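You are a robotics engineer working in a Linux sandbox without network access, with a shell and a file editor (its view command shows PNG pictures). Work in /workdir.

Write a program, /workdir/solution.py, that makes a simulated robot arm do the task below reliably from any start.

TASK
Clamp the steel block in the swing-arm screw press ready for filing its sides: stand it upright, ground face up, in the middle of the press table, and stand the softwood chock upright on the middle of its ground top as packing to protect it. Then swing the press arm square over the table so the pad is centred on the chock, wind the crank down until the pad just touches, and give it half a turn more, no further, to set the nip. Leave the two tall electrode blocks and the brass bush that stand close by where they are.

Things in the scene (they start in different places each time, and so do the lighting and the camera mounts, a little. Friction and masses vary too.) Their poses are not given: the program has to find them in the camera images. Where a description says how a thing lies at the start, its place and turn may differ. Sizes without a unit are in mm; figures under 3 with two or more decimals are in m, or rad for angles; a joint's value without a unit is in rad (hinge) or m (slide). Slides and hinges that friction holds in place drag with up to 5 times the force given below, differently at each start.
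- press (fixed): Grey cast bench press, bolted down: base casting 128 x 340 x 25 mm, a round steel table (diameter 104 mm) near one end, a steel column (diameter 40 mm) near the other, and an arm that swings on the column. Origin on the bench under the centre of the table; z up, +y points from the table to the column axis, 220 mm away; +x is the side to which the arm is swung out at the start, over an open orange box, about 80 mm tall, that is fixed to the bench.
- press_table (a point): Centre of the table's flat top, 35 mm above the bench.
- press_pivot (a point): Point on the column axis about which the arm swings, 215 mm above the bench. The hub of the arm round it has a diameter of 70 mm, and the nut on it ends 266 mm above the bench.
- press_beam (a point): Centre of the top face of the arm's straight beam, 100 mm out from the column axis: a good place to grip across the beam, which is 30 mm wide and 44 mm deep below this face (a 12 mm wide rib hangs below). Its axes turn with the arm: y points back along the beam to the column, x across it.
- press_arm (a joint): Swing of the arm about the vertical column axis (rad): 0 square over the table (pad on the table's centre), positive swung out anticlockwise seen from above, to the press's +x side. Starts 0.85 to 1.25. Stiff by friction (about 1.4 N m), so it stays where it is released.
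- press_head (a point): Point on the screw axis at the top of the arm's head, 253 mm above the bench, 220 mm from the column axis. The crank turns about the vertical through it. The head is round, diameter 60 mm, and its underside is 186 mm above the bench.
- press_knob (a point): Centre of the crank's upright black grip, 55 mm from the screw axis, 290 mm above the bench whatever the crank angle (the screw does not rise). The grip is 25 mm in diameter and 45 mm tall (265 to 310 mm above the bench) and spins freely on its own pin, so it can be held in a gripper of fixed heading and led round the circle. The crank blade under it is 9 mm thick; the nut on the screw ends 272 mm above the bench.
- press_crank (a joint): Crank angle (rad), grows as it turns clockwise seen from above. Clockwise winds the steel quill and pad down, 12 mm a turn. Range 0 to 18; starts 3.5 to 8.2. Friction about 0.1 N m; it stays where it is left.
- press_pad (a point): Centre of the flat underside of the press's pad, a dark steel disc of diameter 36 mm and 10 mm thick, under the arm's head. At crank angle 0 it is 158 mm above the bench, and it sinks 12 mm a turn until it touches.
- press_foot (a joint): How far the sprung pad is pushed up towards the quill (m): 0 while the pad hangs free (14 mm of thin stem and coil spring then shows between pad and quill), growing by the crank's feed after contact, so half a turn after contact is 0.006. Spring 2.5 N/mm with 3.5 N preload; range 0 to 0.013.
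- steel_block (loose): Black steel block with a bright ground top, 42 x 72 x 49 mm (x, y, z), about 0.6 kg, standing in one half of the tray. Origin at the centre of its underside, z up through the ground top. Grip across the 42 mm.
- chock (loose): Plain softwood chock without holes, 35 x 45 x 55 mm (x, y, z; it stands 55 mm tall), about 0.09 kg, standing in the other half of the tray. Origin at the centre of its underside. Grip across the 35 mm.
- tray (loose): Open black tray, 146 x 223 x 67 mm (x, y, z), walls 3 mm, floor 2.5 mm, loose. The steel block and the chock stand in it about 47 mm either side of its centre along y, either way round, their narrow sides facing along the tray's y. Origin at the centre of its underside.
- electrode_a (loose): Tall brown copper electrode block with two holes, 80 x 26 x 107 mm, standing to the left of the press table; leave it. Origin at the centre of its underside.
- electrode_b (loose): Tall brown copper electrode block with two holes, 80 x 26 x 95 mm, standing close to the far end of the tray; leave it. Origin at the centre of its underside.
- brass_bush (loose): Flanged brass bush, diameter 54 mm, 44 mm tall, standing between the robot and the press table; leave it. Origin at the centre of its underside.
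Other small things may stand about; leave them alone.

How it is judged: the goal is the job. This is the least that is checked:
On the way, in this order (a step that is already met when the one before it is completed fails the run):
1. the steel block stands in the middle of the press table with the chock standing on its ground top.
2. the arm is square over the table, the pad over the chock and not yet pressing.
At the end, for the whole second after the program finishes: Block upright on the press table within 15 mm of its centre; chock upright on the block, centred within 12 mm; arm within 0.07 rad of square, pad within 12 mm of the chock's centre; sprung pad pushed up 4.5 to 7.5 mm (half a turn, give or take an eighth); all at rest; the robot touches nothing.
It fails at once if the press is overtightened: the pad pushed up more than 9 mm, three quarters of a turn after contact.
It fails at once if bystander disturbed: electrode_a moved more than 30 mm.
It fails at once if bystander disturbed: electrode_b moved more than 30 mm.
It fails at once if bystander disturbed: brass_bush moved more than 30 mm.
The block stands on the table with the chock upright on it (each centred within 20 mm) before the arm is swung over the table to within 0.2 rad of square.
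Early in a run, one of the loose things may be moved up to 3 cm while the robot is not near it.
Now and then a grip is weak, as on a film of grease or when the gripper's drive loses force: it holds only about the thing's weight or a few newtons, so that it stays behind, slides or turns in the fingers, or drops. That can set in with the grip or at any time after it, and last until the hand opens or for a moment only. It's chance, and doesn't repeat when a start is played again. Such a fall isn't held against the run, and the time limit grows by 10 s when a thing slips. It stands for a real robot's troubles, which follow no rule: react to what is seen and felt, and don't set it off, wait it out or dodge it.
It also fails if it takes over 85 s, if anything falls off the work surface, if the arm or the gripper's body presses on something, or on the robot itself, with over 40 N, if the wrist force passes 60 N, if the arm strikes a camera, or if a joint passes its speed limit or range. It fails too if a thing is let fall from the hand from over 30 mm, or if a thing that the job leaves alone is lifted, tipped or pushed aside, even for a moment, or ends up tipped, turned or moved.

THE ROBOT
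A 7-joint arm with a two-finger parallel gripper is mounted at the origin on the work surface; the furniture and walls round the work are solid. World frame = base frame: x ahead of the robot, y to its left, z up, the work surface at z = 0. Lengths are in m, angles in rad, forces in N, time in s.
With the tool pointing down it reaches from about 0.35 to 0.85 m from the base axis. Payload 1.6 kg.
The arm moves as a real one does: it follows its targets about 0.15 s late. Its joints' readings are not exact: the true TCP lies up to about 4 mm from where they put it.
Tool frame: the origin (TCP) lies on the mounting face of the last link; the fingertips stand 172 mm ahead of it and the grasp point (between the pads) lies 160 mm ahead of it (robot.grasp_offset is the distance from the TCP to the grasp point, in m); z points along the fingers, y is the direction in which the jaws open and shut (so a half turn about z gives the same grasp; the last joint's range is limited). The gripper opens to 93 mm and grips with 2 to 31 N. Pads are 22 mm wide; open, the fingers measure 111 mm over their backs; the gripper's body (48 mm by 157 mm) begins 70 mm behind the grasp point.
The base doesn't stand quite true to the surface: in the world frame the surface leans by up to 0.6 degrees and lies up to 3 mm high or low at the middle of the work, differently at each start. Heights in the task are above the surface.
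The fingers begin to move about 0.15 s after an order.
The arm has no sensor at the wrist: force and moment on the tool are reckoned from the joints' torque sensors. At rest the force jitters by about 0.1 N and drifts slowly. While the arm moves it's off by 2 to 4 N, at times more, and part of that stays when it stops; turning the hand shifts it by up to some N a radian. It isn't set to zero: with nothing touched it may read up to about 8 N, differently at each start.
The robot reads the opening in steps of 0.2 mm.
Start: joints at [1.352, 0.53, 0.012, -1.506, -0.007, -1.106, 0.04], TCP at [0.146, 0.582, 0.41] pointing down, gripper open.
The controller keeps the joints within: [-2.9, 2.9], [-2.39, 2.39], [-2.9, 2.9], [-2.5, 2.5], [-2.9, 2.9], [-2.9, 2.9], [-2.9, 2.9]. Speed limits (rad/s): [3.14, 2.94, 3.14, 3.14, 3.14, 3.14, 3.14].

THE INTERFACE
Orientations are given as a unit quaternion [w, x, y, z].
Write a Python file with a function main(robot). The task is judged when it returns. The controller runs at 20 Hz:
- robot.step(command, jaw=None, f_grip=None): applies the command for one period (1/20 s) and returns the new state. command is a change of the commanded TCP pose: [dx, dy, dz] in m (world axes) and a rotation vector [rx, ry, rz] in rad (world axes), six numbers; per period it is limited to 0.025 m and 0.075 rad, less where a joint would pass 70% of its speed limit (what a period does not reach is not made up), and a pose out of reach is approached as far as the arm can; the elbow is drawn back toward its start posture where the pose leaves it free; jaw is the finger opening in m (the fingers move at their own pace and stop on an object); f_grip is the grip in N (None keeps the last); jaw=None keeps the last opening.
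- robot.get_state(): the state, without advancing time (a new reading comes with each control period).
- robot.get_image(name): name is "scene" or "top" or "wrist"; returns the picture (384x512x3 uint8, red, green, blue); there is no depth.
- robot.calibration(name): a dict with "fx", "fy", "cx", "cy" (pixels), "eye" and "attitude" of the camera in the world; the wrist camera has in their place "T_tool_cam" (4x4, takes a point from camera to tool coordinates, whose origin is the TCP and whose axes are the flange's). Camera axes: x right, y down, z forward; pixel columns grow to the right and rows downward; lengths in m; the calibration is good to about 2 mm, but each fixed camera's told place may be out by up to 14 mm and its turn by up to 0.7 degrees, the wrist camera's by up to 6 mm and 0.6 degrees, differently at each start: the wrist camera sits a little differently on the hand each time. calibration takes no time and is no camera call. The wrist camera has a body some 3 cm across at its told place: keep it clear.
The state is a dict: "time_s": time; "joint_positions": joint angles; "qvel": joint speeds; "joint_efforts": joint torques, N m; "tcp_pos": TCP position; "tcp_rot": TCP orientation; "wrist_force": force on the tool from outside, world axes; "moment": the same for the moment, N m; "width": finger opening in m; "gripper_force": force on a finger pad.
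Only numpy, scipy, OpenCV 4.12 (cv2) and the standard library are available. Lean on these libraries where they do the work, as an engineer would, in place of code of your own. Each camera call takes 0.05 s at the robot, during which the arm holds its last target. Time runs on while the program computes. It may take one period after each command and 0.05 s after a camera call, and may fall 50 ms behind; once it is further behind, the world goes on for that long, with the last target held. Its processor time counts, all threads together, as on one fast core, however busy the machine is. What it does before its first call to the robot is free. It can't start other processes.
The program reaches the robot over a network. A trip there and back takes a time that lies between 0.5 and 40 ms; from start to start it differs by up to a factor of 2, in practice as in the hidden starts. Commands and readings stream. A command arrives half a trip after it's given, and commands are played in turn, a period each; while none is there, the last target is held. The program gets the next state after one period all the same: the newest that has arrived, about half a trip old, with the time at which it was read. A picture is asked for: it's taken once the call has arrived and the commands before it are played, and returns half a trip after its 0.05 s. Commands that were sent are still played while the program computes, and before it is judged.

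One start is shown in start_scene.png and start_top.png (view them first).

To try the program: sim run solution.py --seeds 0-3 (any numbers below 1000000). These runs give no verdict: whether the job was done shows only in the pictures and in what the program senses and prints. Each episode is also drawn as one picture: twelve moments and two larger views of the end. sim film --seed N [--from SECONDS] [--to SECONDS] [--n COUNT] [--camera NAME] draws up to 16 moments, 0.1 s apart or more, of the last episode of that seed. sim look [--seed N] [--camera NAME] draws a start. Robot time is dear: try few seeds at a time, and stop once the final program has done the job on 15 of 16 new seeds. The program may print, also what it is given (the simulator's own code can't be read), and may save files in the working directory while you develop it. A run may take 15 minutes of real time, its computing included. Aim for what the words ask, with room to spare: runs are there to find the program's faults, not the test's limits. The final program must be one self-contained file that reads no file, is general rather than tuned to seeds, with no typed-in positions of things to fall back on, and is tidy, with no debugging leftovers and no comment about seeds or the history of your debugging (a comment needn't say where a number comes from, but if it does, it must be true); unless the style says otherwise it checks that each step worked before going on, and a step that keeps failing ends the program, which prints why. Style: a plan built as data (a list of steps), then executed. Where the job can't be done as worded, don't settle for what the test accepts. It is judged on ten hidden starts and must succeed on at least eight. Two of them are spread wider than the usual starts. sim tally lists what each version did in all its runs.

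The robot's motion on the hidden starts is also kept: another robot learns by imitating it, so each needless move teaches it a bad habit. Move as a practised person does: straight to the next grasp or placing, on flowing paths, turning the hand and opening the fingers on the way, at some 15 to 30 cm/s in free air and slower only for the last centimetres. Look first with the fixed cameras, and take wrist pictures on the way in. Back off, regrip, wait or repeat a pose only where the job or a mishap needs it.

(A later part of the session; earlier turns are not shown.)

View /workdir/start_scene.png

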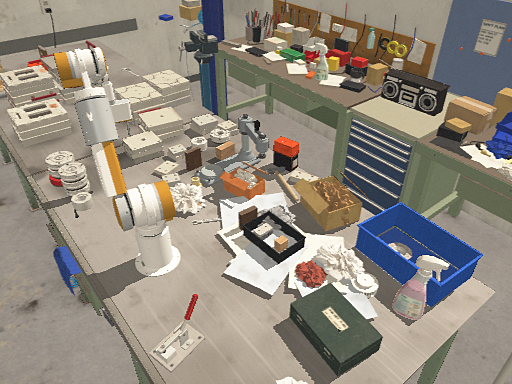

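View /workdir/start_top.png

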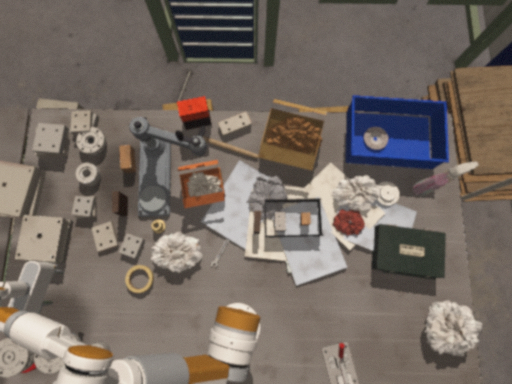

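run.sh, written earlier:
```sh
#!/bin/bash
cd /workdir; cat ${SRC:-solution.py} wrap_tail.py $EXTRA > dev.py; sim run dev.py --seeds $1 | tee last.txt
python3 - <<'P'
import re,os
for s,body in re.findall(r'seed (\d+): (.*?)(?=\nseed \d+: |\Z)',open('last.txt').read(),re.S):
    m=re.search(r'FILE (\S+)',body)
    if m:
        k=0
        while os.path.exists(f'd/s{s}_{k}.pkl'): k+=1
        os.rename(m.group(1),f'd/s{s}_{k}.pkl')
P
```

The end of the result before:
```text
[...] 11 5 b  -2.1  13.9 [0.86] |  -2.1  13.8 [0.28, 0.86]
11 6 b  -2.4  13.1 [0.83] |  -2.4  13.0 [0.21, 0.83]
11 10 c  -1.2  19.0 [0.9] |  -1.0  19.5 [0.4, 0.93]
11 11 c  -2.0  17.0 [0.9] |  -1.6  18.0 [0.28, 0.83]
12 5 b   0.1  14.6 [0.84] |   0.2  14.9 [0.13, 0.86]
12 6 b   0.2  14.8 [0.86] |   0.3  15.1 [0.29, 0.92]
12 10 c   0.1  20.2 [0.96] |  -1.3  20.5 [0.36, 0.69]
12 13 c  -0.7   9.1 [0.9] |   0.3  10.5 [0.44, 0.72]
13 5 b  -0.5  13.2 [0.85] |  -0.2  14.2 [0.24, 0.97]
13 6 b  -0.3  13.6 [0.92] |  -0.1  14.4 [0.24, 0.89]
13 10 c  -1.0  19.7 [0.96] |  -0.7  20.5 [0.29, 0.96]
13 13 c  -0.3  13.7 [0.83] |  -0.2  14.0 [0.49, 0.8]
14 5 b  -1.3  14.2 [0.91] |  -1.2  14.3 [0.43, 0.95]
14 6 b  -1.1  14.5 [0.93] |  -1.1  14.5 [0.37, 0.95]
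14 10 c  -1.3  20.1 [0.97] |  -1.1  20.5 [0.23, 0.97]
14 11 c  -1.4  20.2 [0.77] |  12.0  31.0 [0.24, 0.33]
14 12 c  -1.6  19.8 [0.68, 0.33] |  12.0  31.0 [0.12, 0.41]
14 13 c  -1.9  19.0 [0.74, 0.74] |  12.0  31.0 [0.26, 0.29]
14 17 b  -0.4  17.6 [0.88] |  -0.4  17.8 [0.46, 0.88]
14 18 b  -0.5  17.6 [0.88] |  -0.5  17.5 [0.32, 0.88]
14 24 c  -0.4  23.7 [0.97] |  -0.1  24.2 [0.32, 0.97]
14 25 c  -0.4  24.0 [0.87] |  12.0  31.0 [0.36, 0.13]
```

```bash
cd /workdir && cat -n src.py | sed -n 1,520p
```

```bash
cd /workdir && cat -n src.py | sed -n '520,$p' | cut -c1-170 | head -c 29000
```

```bash
cd /workdir && cat run.sh wrap_tail.py show.py; sim tally
```

```text
     1	"""Clamp the steel block in the swing-arm screw press, with the chock on top as packing.
     2	
     3	The overhead camera gives the rough places of the press and the tray. Wrist pictures taken on the
     4	way in are matched to edge models of the parts, and bend each path to where its goal really is.
     5	Block and chock are set down by feel. The pad's spring is too soft to be felt at the crank, so the
     6	angle at which the pad touches is worked out from the screw's feed and the height of the stack.
     7	
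     8	Lengths are in m and angles in rad, except in the edge models, which are given in mm.
     9	"""
    10	import copy
    11	from collections import Counter, deque
    12	from dataclasses import dataclass
    13	from functools import cached_property
    14	from itertools import product
    15	from typing import Callable
    16	
    17	import cv2
    18	import numpy as np
    19	from scipy.spatial.transform import Rotation
    20	
    21	cv2.setNumThreads(1)
    22	
    23	MM = 1e-3
    24	TURN = 2 * np.pi
    25	UP = np.array([0.0, 0.0, 1.0])
    26	FLIP = np.diag([1.0, -1.0, -1.0])       # tool axes in the upright hand frame
    27	
    28	TRAY = np.array([146, 214, 67]) * MM    # over the walls
    29	TRAY_FLOOR = 2.5 * MM
    30	TRAY_SLOT = 47 * MM
    31	TABLE_TOP = 35 * MM
    32	ARM_LENGTH = 220 * MM
    33	ARM_START = (0.85, 1.25)
    34	BEAM_TOP = 237 * MM
    35	BEAM_WIDTH = 30 * MM
    36	CRANK_LENGTH = 55 * MM                  # at angle 0 the crank points along the arm's x axis
    37	CRANK_START = (3.5, 8.2)
    38	KNOB_TOP = 310 * MM
    39	KNOB_WIDTH = 25 * MM
    40	PAD_AT_ZERO = 158 * MM
    41	FEED = 12 * MM / TURN
    42	
    43	PERIOD = 0.05
    44	LAG = 0.14                              # s by which the robot follows its targets
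    45	CRUISE = 0.28                           # m/s
    46	CREEP = 0.018                           # m/s
    47	ACCELERATION = 0.7                      # m/s^2
    48	TURN_RATE = 1.3                         # rad/s
    49	WRIST_RANGE = 2.5                       # of the hand's heading, either side of the arm's bearing
    50	FULL_OPENING = 93 * MM
    51	PICTURE_AGE = 0.058                     # s from the exposure to the state that comes with the picture
    52	PICTURE_JITTER = 0.012                  # s
    53	TRIES = 5
    54	
    55	
    56	class StepFailed(Exception):
    57	    """A step did not have its effect."""
    58	
    59	
    60	class GiveUp(Exception):
    61	    """The job cannot be carried on."""
    62	
    63	
    64	def dbg(*a): pass
    65	# ---------------------------------------------------------------- geometry
    66	
    67	def rot_z(angle):
    68	    c, s = np.cos(angle), np.sin(angle)
    69	    return np.array([[c, -s, 0], [s, c, 0], [0, 0, 1.0]])
    70	
    71	
    72	def rot_vec(vector):
    73	    return cv2.Rodrigues(np.array(vector, float))[0]
    74	
    75	
    76	def heading(angle):
    77	    return np.array([np.cos(angle), np.sin(angle), 0.0])
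    78	
    79	
    80	def bearing(vector):
    81	    return np.arctan2(vector[1], vector[0])
    82	
    83	
    84	def wrap(angle, period=TURN):
    85	    return (angle + period / 2) % period - period / 2
    86	
    87	
    88	def flat(vector):
    89	    return np.hypot(vector[0], vector[1])
    90	
    91	
    92	def at_height(point, z):
    93	    return np.array([point[0], point[1], z])
    94	
    95	
    96	def spread(*sigmas):
    97	    return np.diag(np.square(sigmas))
    98	
    99	
   100	def grid(reach, step):
   101	    """Level shifts that fill a disc."""
   102	    n = round(reach / step)
   103	    x, y = np.mgrid[-n:n + 1, -n:n + 1].reshape(2, -1) * step
   104	    return np.c_[x, y, 0 * x][np.hypot(x, y) <= reach + step / 2]
   105	
   106	
   107	def fan(reach, step):
   108	    return np.arange(-round(reach / step), round(reach / step) + 1) * step
   109	
   110	
   111	# Edge models are arrays with a row per sample: point (3), tangent (3) and polarity, which is +1
   112	# if the left side (the inside of a circle) is brighter, -1 if it is darker and 0 if either.
   113	
   114	def line(a, b, count, polarity=0):
   115	    """A straight edge between two points given in mm."""
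   116	    a, b = np.array(a) * MM, np.array(b) * MM
   117	    points = a + np.outer((np.arange(count) + 0.5) / count, b - a)
   118	    return np.c_[points, np.tile(np.r_[(b - a) / np.linalg.norm(b - a), polarity], (count, 1))]
   119	
   120	
   121	def circle(centre, radius, count, polarity=0):
   122	    """A level circular edge, given in mm."""
   123	    angle = np.arange(count) * TURN / count
   124	    c, s, zero = np.cos(angle), np.sin(angle), np.zeros(count)
   125	    return np.c_[(centre + radius * np.c_[c, s, zero]) * MM, -s, c, zero, zero + polarity]
   126	
   127	
   128	def moved(edges, turn, shift):
   129	    return np.hstack([edges[:, :3] @ turn.T + shift, edges[:, 3:6] @ turn.T, edges[:, 6:]])
   130	
   131	
   132	# ---------------------------------------------------------------- pictures
   133	
   134	def blur(image, sigma):
   135	    return cv2.GaussianBlur(image, (0, 0), sigma)
   136	
   137	
   138	def gradient(image):
   139	    return (cv2.Sobel(image, cv2.CV_32F, 1, 0, scale=1 / 8),
   140	            cv2.Sobel(image, cv2.CV_32F, 0, 1, scale=1 / 8))
   141	
   142	
   143	def grey(image):
   144	    return cv2.transform(image, np.full((1, 3), 1 / 3))
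   145	
   146	
   147	def sample(image, pixels):
   148	    where = np.ascontiguousarray(pixels, np.float32).reshape(-1, pixels.shape[-2], 2)
   149	    return cv2.remap(image, where, None, cv2.INTER_LINEAR).reshape(pixels.shape[:-1] + image.shape[2:])
   150	
   151	
   152	class View:
   153	    """A picture with the pose of its camera, ready for matching edge models."""
   154	
   155	    def __init__(self, image, lens, eye, axes, velocity=np.zeros(3)):
   156	        self.eye, self.axes, self.velocity = eye, axes, velocity
   157	        self.focal = np.array([lens["fx"], lens["fy"]])
   158	        self.centre = np.array([lens["cx"], lens["cy"]])
   159	        self.clear = np.ones(image.shape[:2], np.uint8)
   160	        self.rgb = blur(image.astype(np.float32), 0.7)
   161	        gx, gy = gradient(cv2.log(self.rgb + 30))
   162	        xx, yy, xy = grey(gx * gx), grey(gy * gy), grey(gx * gy)
   163	        energy = xx + yy + 0.015 ** 2
   164	        size = cv2.sqrt(energy)
   165	        # Edge direction, without sign (as a double angle) and with it, whatever the contrast.
   166	        self.directions = blur(cv2.merge([(xx - yy) / energy, 2 * xy / energy,
   167	                                          grey(gx) / size, grey(gy) / size]), 1.0)
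   168	
   169	    @cached_property
   170	    def wood(self):
   171	        """1 for the colour of softwood, lit or shaded, falling to 0 for other colours."""
   172	        r, g, b = cv2.split(self.rgb + 4)
   173	        warmth, hue = (r - b) / (r + b), (g - b) / np.maximum(r - b, 1)
   174	        return np.clip((warmth - 0.1) / 0.08, 0, 1) * np.clip((0.15 - abs(hue - 0.55)) / 0.05, 0, 1)
   175	
   176	    def in_frame(self, turn, shift):
   177	        """The same picture, described in the frame with the given pose."""
   178	        other = copy.copy(self)
   179	        other.eye, other.axes = (self.eye - shift) @ turn, turn.T @ self.axes
   180	        return other
   181	
   182	    def project(self, points):
   183	        q = (points - self.eye) @ self.axes
   184	        return q[..., :2] / np.maximum(q[..., 2:], 0.01) * self.focal + self.centre
   185	
   186	    def hide(self, corners):
   187	        """Rule out the part of the picture that a convex body covers."""
   188	        hull = cv2.convexHull(np.round(self.project(corners)).astype(np.int32))
   189	        cv2.fillConvexPoly(self.clear, hull, 0)
   190	        cv2.fillConvexPoly(self.directions, hull, 0)
   191	
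   192	    def normals(self, edges):
   193	        pixels = self.project(edges[:, :3])
   194	        along = self.project(edges[:, :3] + MM * edges[:, 3:6]) - pixels
   195	        along /= np.linalg.norm(along, axis=1, keepdims=True) + 1e-9
   196	        return pixels, along[:, ::-1] * [1, -1]
   197	
   198	    def shifted(self, points, shifts):
   199	        """The pixels of the points under each of many small shifts."""
   200	        pixels = self.project(points)
   201	        rate = np.float32([(self.project(points + 0.01 * e) - pixels).ravel() / 0.01 for e in np.eye(3)])
   202	        return (np.float32(pixels.ravel()) + np.float32(shifts) @ rate).reshape(len(shifts), -1, 2)
   203	
   204	    def match(self, edges, shifts=np.zeros((1, 3))):
   205	        """How well the edges show (at best 1) under each shift."""
   206	        nx, ny = self.normals(edges)[1].T
   207	        sign = edges[:, 6]
   208	        either = sign == 0
   209	        weights = np.c_[either * (nx * nx - ny * ny), either * 2 * nx * ny, sign * nx, sign * ny]
   210	        seen = sample(self.directions, self.shifted(edges[:, :3], shifts))
   211	        return seen.reshape(len(shifts), -1) @ np.float32(weights.ravel()) / len(edges)
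   212	
   213	    def find_edges(self, edges, reach):
   214	        """For each sample, the distance along its normal to the edge in the picture."""
   215	        pixels, normals = self.normals(edges)
   216	        steps = np.arange(-reach - 1, reach + 1.1, 0.5)
   217	        rays = pixels[:, None] + steps[:, None] * normals[:, None]
   218	        colour = sample(self.rgb, rays)
   219	        slope = (colour[:, 2:] - colour[:, :-2]) / (colour.mean((1, 2))[:, None, None] + 30)
   220	        sign = edges[:, 6:]
   221	        size = np.where(sign == 0, np.sqrt((slope ** 2).mean(2)), sign * slope.mean(2))
   222	        left, mid, right, steps = size[:, :-2], size[:, 1:-1], size[:, 2:], steps[2:-2]
   223	        merit = (mid >= left) * (mid > right) * mid / (abs(mid) + 0.04) * np.exp(-0.5 * (steps / reach) ** 2)
   224	        best = np.arange(len(edges)), merit.argmax(1)
   225	        fine = 0.25 * (left - right)[best] / np.minimum((left + right - 2 * mid)[best], -1e-6)
   226	        visible = sample(self.clear, rays).all(1)
   227	        found = visible & (merit[best] > 0) & (mid[best] > 0.015)
   228	        return pixels, normals, steps[best[1]] + np.clip(fine, -0.5, 0.5), found, visible
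   229	
   230	
   231	@dataclass
   232	class Fit:
   233	    values: np.ndarray
   234	    cov: np.ndarray
   235	    support: float      # share of the edges in view that lie where the model puts them
   236	    in_view: float      # share of the edges that are in view
   237	    match: float        # see View.match
   238	
   239	    def holds(self, support):
   240	        return self.support > support and self.in_view > 0.2
   241	
   242	
   243	def refine(view, model, start, mean, cov, reaches=(4, 3, 2), noise=2.0):
   244	    """Robustly fit the parameters of an edge model to a picture, under a Gaussian prior."""
   245	    values, prior = np.array(start, float), np.linalg.inv(cov)
   246	    for reach in reaches:
   247	        pixels, normals, error, found, visible = view.find_edges(model(values), reach)
   248	        rate = np.stack([((view.project(model(values + 1e-4 * e)[:, :3]) - pixels) * normals).sum(1) / 1e-4
   249	                         for e in np.eye(len(values))], 1)
   250	        step = np.zeros(len(values))
   251	        for _ in range(4):
   252	            weight = found / (1 + ((error - rate @ step) / (0.3 * reach)) ** 2) / noise ** 2
   253	            information = prior + (rate.T * weight) @ rate
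   254	            step = np.linalg.solve(information, (rate.T * weight) @ error + prior @ (mean - values))
   255	        values += step
   256	    agree = found & (abs(error - rate @ step) < 1.0 + 2.0 * np.linalg.norm(view.velocity))
   257	    dbg('fit', view, model(values), agree, visible)
   258	    return Fit(values, np.linalg.inv(information), agree.sum() / max(visible.sum(), 1), visible.mean(),
   259	               view.match(model(values))[0])
   260	
   261	
   262	def search(score, turns, shifts):
   263	    """The best (score, turn, shift), where score(turn, shifts) rates all shifts at once."""
   264	    table = np.array([score(turn, shifts) for turn in turns])
   265	    i, j = np.unravel_index(table.argmax(), table.shape)
   266	    return table[i, j], turns[i], shifts[j]
   267	
   268	
   269	# ---------------------------------------------------------------- the overhead picture
   270	
   271	CELL = 4 * MM
   272	
   273	
   274	def plan_view(view, z):
   275	    """The picture resampled on a level grid over the robot's reach, and the grid's points."""
   276	    x, y = np.meshgrid(np.arange(0.15, 0.85, CELL), np.arange(-0.7, 0.7, CELL))
   277	    points = np.dstack([x, y, np.full_like(x, z)])
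   278	    return sample(view.rgb, view.project(points)), points
   279	
   280	
   281	def stencil(radius):
   282	    n = int(radius / CELL)
   283	    return np.float32(np.mgrid[-n:n + 1, -n:n + 1][::-1] * CELL)
   284	
   285	
   286	def spot_tray(view):
   287	    """The tray's pose, from the dark rectangle of its walls."""
   288	    rgb, points = plan_view(view, 0.058)
   289	    darkness = cv2.morphologyEx(np.log(rgb.max(2) + 30), cv2.MORPH_BLACKHAT, np.ones((7, 7)))
   290	    darkness = np.minimum(darkness, 0.6)
   291	    x, y = stencil(0.16)
   292	    found = []
   293	    for yaw in np.radians(np.arange(0, 180, 5)):
   294	        u, v = x * np.cos(yaw) + y * np.sin(yaw), y * np.cos(yaw) - x * np.sin(yaw)
   295	        off_wall = np.float32(np.maximum(abs(u) - TRAY[0] / 2, abs(v) - TRAY[1] / 2) + 2 * MM)
   296	        thin, wide = (np.exp(-0.5 * (off_wall / width) ** 2) for width in (4 * MM, 12 * MM))
   297	        score = cv2.filter2D(darkness, -1, thin / thin.sum() - wide / wide.sum(), borderType=cv2.BORDER_CONSTANT)
   298	        _, best, _, (i, j) = cv2.minMaxLoc(score)
   299	        found.append((best, points[j, i, 0], points[j, i, 1], 0.0, yaw))
   300	    score, *pose = max(found)
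   301	    if score < 0.06:
   302	        raise StepFailed("the tray is not to be seen")
   303	    return np.array(pose)
   304	
   305	
   306	def spot_discs(view):
   307	    """The centres of the likeliest bright discs of the size of the press table."""
   308	    rgb, points = plan_view(view, TABLE_TOP)
   309	    gx, gy = gradient(np.log(grey(rgb) + 30))
   310	    size = np.sqrt(gx * gx + gy * gy + 0.03 ** 2)
   311	    x, y = stencil(0.07)
   312	    r = np.hypot(x, y) + 1e-6
   313	    ring = np.exp(-0.5 * ((r - 51 * MM) / (3 * MM)) ** 2)
   314	    score = -cv2.filter2D(gx / size, -1, ring * x / r) - cv2.filter2D(gy / size, -1, ring * y / r)
   315	    peaks = np.argwhere(score == cv2.dilate(score, np.ones((11, 11))))
   316	    return [points[tuple(peak)] for peak in sorted(peaks, key=lambda peak: -score[tuple(peak)])[:4]]
   317	
   318	
   319	# ---------------------------------------------------------------- the press
   320	
   321	class Press:
   322	    """The press as believed: origin (3), yaw, lean about x and y, arm angle and crank angle."""
   323	
   324	    ORIGIN, YAW, ARM, CRANK = slice(0, 3), 3, 6, 7
   325	
   326	    TABLE = circle((0, 0, 35), 52, 48, +1)
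   327	    BASE = np.vstack([line((64, -50, 20), (64, 260, 20), 24), line((-64, 260, 20), (-64, -50, 20), 24),
   328	                      line((-45, -63, 20), (45, -63, 20), 8)])
   329	    COLUMN = np.vstack([circle((0, 220, 260), 14, 12, -1), circle((0, 220, 245), 34, 24)])
   330	    HUB = np.vstack([circle((0, 0, 255), 21, 24, +1), circle((0, 0, 245), 34, 24)])
   331	    BEAM = np.vstack([line((14.5, -185, 234), (14.5, -40, 234), 20),
   332	                      line((-14.5, -40, 234), (-14.5, -185, 234), 20)])
   333	    HEAD = circle((0, -220, 241), 29.7, 24)
   334	    DIAL = np.vstack([circle((0, -220, 254.6), 23.5, 24, +1), circle((0, -220, 262.6), 16.2, 24, -1)])
   335	    BLADE = np.vstack([line((20, -9.3, 262), (42, -9.3, 262), 6, -1), line((42, 9.3, 262), (20, 9.3, 262), 6, -1)])
   336	    KNOB = np.vstack([circle((55, 0, z), radius, 24, -1) for z, radius in ((270, 10.6), (300, 12.3), (307, 11.2))])
   337	    KNOB_CORE = np.vstack([grid(6 * MM, 3 * MM) + (CRANK_LENGTH, 0, z) for z in (0.285, 0.3)])
   338	
   339	    def __init__(self, view):
   340	        """Find the press in the overhead picture."""
   341	        self.values = np.zeros(8)
   342	        self.cov = spread(0.015, 0.015, 0.004, 0.03, 0.005, 0.005, 0.05, 0.3)
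   343	        self.crank_about = np.mean(CRANK_START)     # settles which turn the crank is in
   344	        body, slack = np.vstack([self.BASE, self.COLUMN]), grid(3 * MM, 3 * MM)
   345	        found = []
   346	        for disc in spot_discs(view):
   347	            origin = at_height(disc, 0)
   348	            score, yaw, _ = search(lambda a, shifts: view.match(moved(body, rot_z(a), origin), shifts),
   349	                                   fan(np.pi, 0.035), slack)
   350	            found.append((score, *origin, yaw))
   351	        score, *self.values[:4] = max(found)
   352	        if score < 0.3:
   353	            raise StepFailed("the press is not to be seen")
   354	        arm = self.model(arm=[self.BEAM, self.HEAD])
   355	        _, self.values[self.ARM], _ = search(lambda a, shifts: view.match(arm(self.changed(self.ARM, a)), shifts),
   356	                                             np.mean(ARM_START) + fan(0.45, 0.015), slack)
   357	        _, self.values[self.CRANK], _ = self.search_crank(view, 0.08, slack)
   358	
   359	    @staticmethod
   360	    def frames(values):
   361	        """Poses (turn, shift) of the base, of the arm at the column and of the crank at the screw."""
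   362	        yaw, lean_x, lean_y, swing, crank = values[3:]
   363	        base = rot_vec((lean_x, lean_y, 0)) @ rot_z(yaw)
   364	        arm, column = base @ rot_z(swing), values[:3] + ARM_LENGTH * base[:, 1]
   365	        return {"base": (base, values[:3]), "arm": (arm, column),
   366	                "crank": (arm @ rot_z(-crank), column - ARM_LENGTH * arm[:, 1])}
   367	
   368	    def point(self, part, point, values=None):
   369	        turn, shift = self.frames(self.values if values is None else values)[part]
   370	        return np.array(point) @ turn.T + shift
   371	
   372	    def model(self, **parts):
   373	        """The function that places the given edges of each part, for given values."""
   374	        def edges(values):
   375	            frames = self.frames(values)
   376	            return np.vstack([moved(np.vstack(parts[name]), *frames[name]) for name in parts])
   377	        return edges
   378	
   379	    def changed(self, index, amount):
   380	        values = self.values.copy()
   381	        values[index] += amount
   382	        return values
   383	
   384	    @property
   385	    def table(self):
   386	        return self.point("base", (0, 0, TABLE_TOP))
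   387	
   388	    @property
   389	    def head(self):
   390	        return self.point("crank", (0, 0, BEAM_TOP))
   391	
   392	    @property
   393	    def square(self):
   394	        """The heading from the table to the column."""
   395	        return wrap(self.values[self.YAW] + TURN / 4)
   396	
   397	    def ground(self, point):
   398	        """The height of what lies under a point: the table, the base casting or the bench."""
   399	        x, y, _ = (point - self.values[self.ORIGIN]) @ rot_z(self.values[self.YAW]) / MM
   400	        return self.values[2] + (TABLE_TOP if np.hypot(x, y) < 52 else 25 * MM if abs(x) < 64 and y > -64 else 0)
   401	
   402	    def doubt(self, joint):
   403	        """Leave a joint's angle for the next picture to settle."""
   404	        self.cov[joint, joint] += 0.05 ** 2
   405	
   406	    def update(self, view, model, start):
   407	        """Refine the belief, allowing for the error in the camera's pose in this picture."""
   408	        cov = self.cov + spread(0.002, 0.002, 0.0015, 0.003, 0.002, 0.002, 0.002, 0.01)
   409	        cov[:3, :3] += np.outer(view.velocity, view.velocity) * PICTURE_JITTER ** 2
   410	        fit = refine(view, model, start, self.values, cov, reaches=(6, 4, 3, 2))
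   411	        dbg('press', fit.values, fit.support, fit.in_view)
   412	        if fit.holds(0.35):
   413	            self.values, self.cov = fit.values, fit.cov
   414	        return fit.holds(0.35)
   415	
   416	    def look_at_table(self, view, reach):
   417	        table, shifts = self.model(base=[self.TABLE]), grid(reach, 1.5 * MM)
   418	        shift = shifts[view.match(table(self.values), shifts).argmax()]
   419	        return self.update(view, table, self.changed(self.ORIGIN, shift))
   420	
   421	    def look_at_arm(self, view):
   422	        arm = self.model(arm=[self.HUB, self.BEAM, self.HEAD, self.DIAL])
   423	        _, swing, shift = search(lambda a, shifts: view.match(arm(self.changed(self.ARM, a)), shifts),
   424	                                 fan(0.12, 0.008), grid(12 * MM, 2 * MM))
   425	        # A sideways shift of the column is a turn of the press about its table.
   426	        turn = -(shift @ rot_z(self.values[self.YAW]))[0] / ARM_LENGTH
   427	        start = self.changed([self.YAW, self.ARM], [turn, swing - turn])
   428	        start[self.ORIGIN] += heading(self.square) * (shift @ heading(self.square))
   429	        return self.update(view, self.model(base=[self.TABLE], arm=[self.HUB, self.BEAM, self.HEAD, self.DIAL]), start)
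   430	
   431	    def crank_edges(self, view, values):
   432	        """The blade and the knob's outline as the camera sees it."""
   433	        pixels = view.project(self.point("crank", self.KNOB[:, :3], values))
   434	        return np.vstack([self.BLADE, self.KNOB[cv2.convexHull(np.float32(pixels), returnPoints=False).ravel()]])
   435	
   436	    def search_crank(self, view, step, shifts):
   437	        def score(angle, shifts):
   438	            values = np.r_[self.values[:self.CRANK], angle]
   439	            edges = moved(self.crank_edges(view, values), *self.frames(values)["crank"])
   440	            core = sample(view.rgb, view.shifted(self.point("crank", self.KNOB_CORE, values), shifts)).max(2)
   441	            return view.match(edges, shifts) + 0.5 * ((core > 0) * np.clip((110 - core) / 80, 0, 1)).mean(1)
   442	        return search(score, self.crank_about + fan(np.pi, step), shifts)
   443	
   444	    def look_at_crank(self, view):
   445	        top, shifts = self.model(arm=[self.HEAD, self.DIAL]), grid(20 * MM, 1 * MM)
   446	        shift = shifts[view.match(top(self.values), shifts).argmax()]
   447	        swing = (shift @ self.frames(self.values)["arm"][0])[0] / ARM_LENGTH
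   448	        if not self.update(view, self.model(arm=[self.BEAM, self.HEAD, self.DIAL]), self.changed(self.ARM, swing)):
   449	            return False
   450	        score, angle, _ = self.search_crank(view, 0.06, grid(1.5 * MM, 1.5 * MM))
   451	        dbg('crank', score, angle)
   452	        if score < 0.5:
   453	            return False
   454	        self.values[self.CRANK] = angle
   455	        self.doubt(self.CRANK)
   456	        crank = self.crank_edges(view, self.values)
   457	        return self.update(view, self.model(arm=[self.HEAD, self.DIAL], crank=[crank]), self.values)
   458	
   459	
   460	# ---------------------------------------------------------------- the loose things
   461	
   462	class Thing:
   463	    """A box resting on one of its faces, to be gripped across its width.
   464	
   465	    A pose is the centre of its top, the heading of its length and its pitch about its width.
   466	    """
   467	
   468	    def __init__(self, name, size, grip, wooden=False, holes=()):
   469	        self.name, self.grip, self.wooden = name, grip, wooden
   470	        self.size, self.top_holes = size, holes     # when upright; the holes' places are in mm
   471	        self.rest_as(0)
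   472	        self.pose = self.in_hand = None             # in the world and in the hand frame
   473	        self.seen = False                           # by the wrist camera, where it now is
   474	        self.where = "tray"                         # or "hand", "seat", "lost", or "found" again
   475	
   476	    def rest_as(self, posture):
   477	        """Posture 0 is upright; in 1 and 2 it lies on a side, with its top end along its length."""
   478	        length, width, height = self.size
   479	        self.length, self.width, self.height = (self.size, (height, width, length), (height, length, width))[posture]
   480	        self.holes = () if posture else self.top_holes
   481	
   482	    @property
   483	    def upright(self):
   484	        return self.height == self.size[2]
   485	
   486	    @staticmethod
   487	    def turn(pose):
   488	        return rot_z(pose[3]) @ rot_vec((0, pose[4], 0))
   489	
   490	    def edges(self, pose, eye):
   491	        """The edges that show from the eye, in the thing's own frame."""
   492	        eye = (eye - pose[:3]) @ self.turn(pose) / MM
   493	        half, height = np.array([self.length, self.width]) / 2 / MM - 0.4 * self.wooden, self.height / MM
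   494	        turns = [rot_z(k * TURN / 4) for k in range(4)]
   495	        shows = [(eye @ turn)[0] - half[k % 2] > 0.05 * eye[2] for k, turn in enumerate(turns)]
   496	        dark_sides = int(self.upright and not self.wooden)
   497	        edges = [circle((x, y, 0), 2.2, 6, -1) for x, y in self.holes]
   498	        for k, turn in enumerate(turns):
   499	            out, along, count = half[k % 2], half[1 - k % 2], 14 if half[1 - k % 2] == max(half) else 10
   500	            face = [line((out, 2 - along, 0), (out, along - 2, 0), count, dark_sides * shows[k])]
   501	            if shows[k]:
   502	                face.append(line((out, 2 - along, -height), (out, along - 2, -height), count // 2, -dark_sides))
   503	                if not shows[k - 1]:
   504	                    face.append(line((out, -along, -4), (out, -along, 4 - height), 3, -dark_sides))
   505	                if not shows[k - 3]:
   506	                    face.append(line((out, along, 4 - height), (out, along, -4), 3, -dark_sides))
   507	            edges.append(moved(np.vstack(face), turn, 0))
   508	        return np.vstack(edges)
   509	
   510	    def swap_sides(self):
   511	        """Describe the thing a quarter turn round, so that it is gripped by its other two sides."""
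   512	        self.length, self.width = self.width, self.length
   513	        self.holes = tuple((y, -x) for x, y in self.holes)
   514	        self.pose = self.pose + (0, 0, 0, TURN / 4, 0)
   515	
   516	    def room(self, obstacles):
   517	        """The least room for a finger between obstacle points and the sides across (width, length)."""
   518	        x, y = abs((obstacles - self.pose[:3]) @ rot_z(self.pose[3])).T[:2]
   519	        return (np.min(y[x < 15 * MM], initial=1) - self.width / 2,
   520	                np.min(x[y < 15 * MM], initial=1) - self.length / 2)
```

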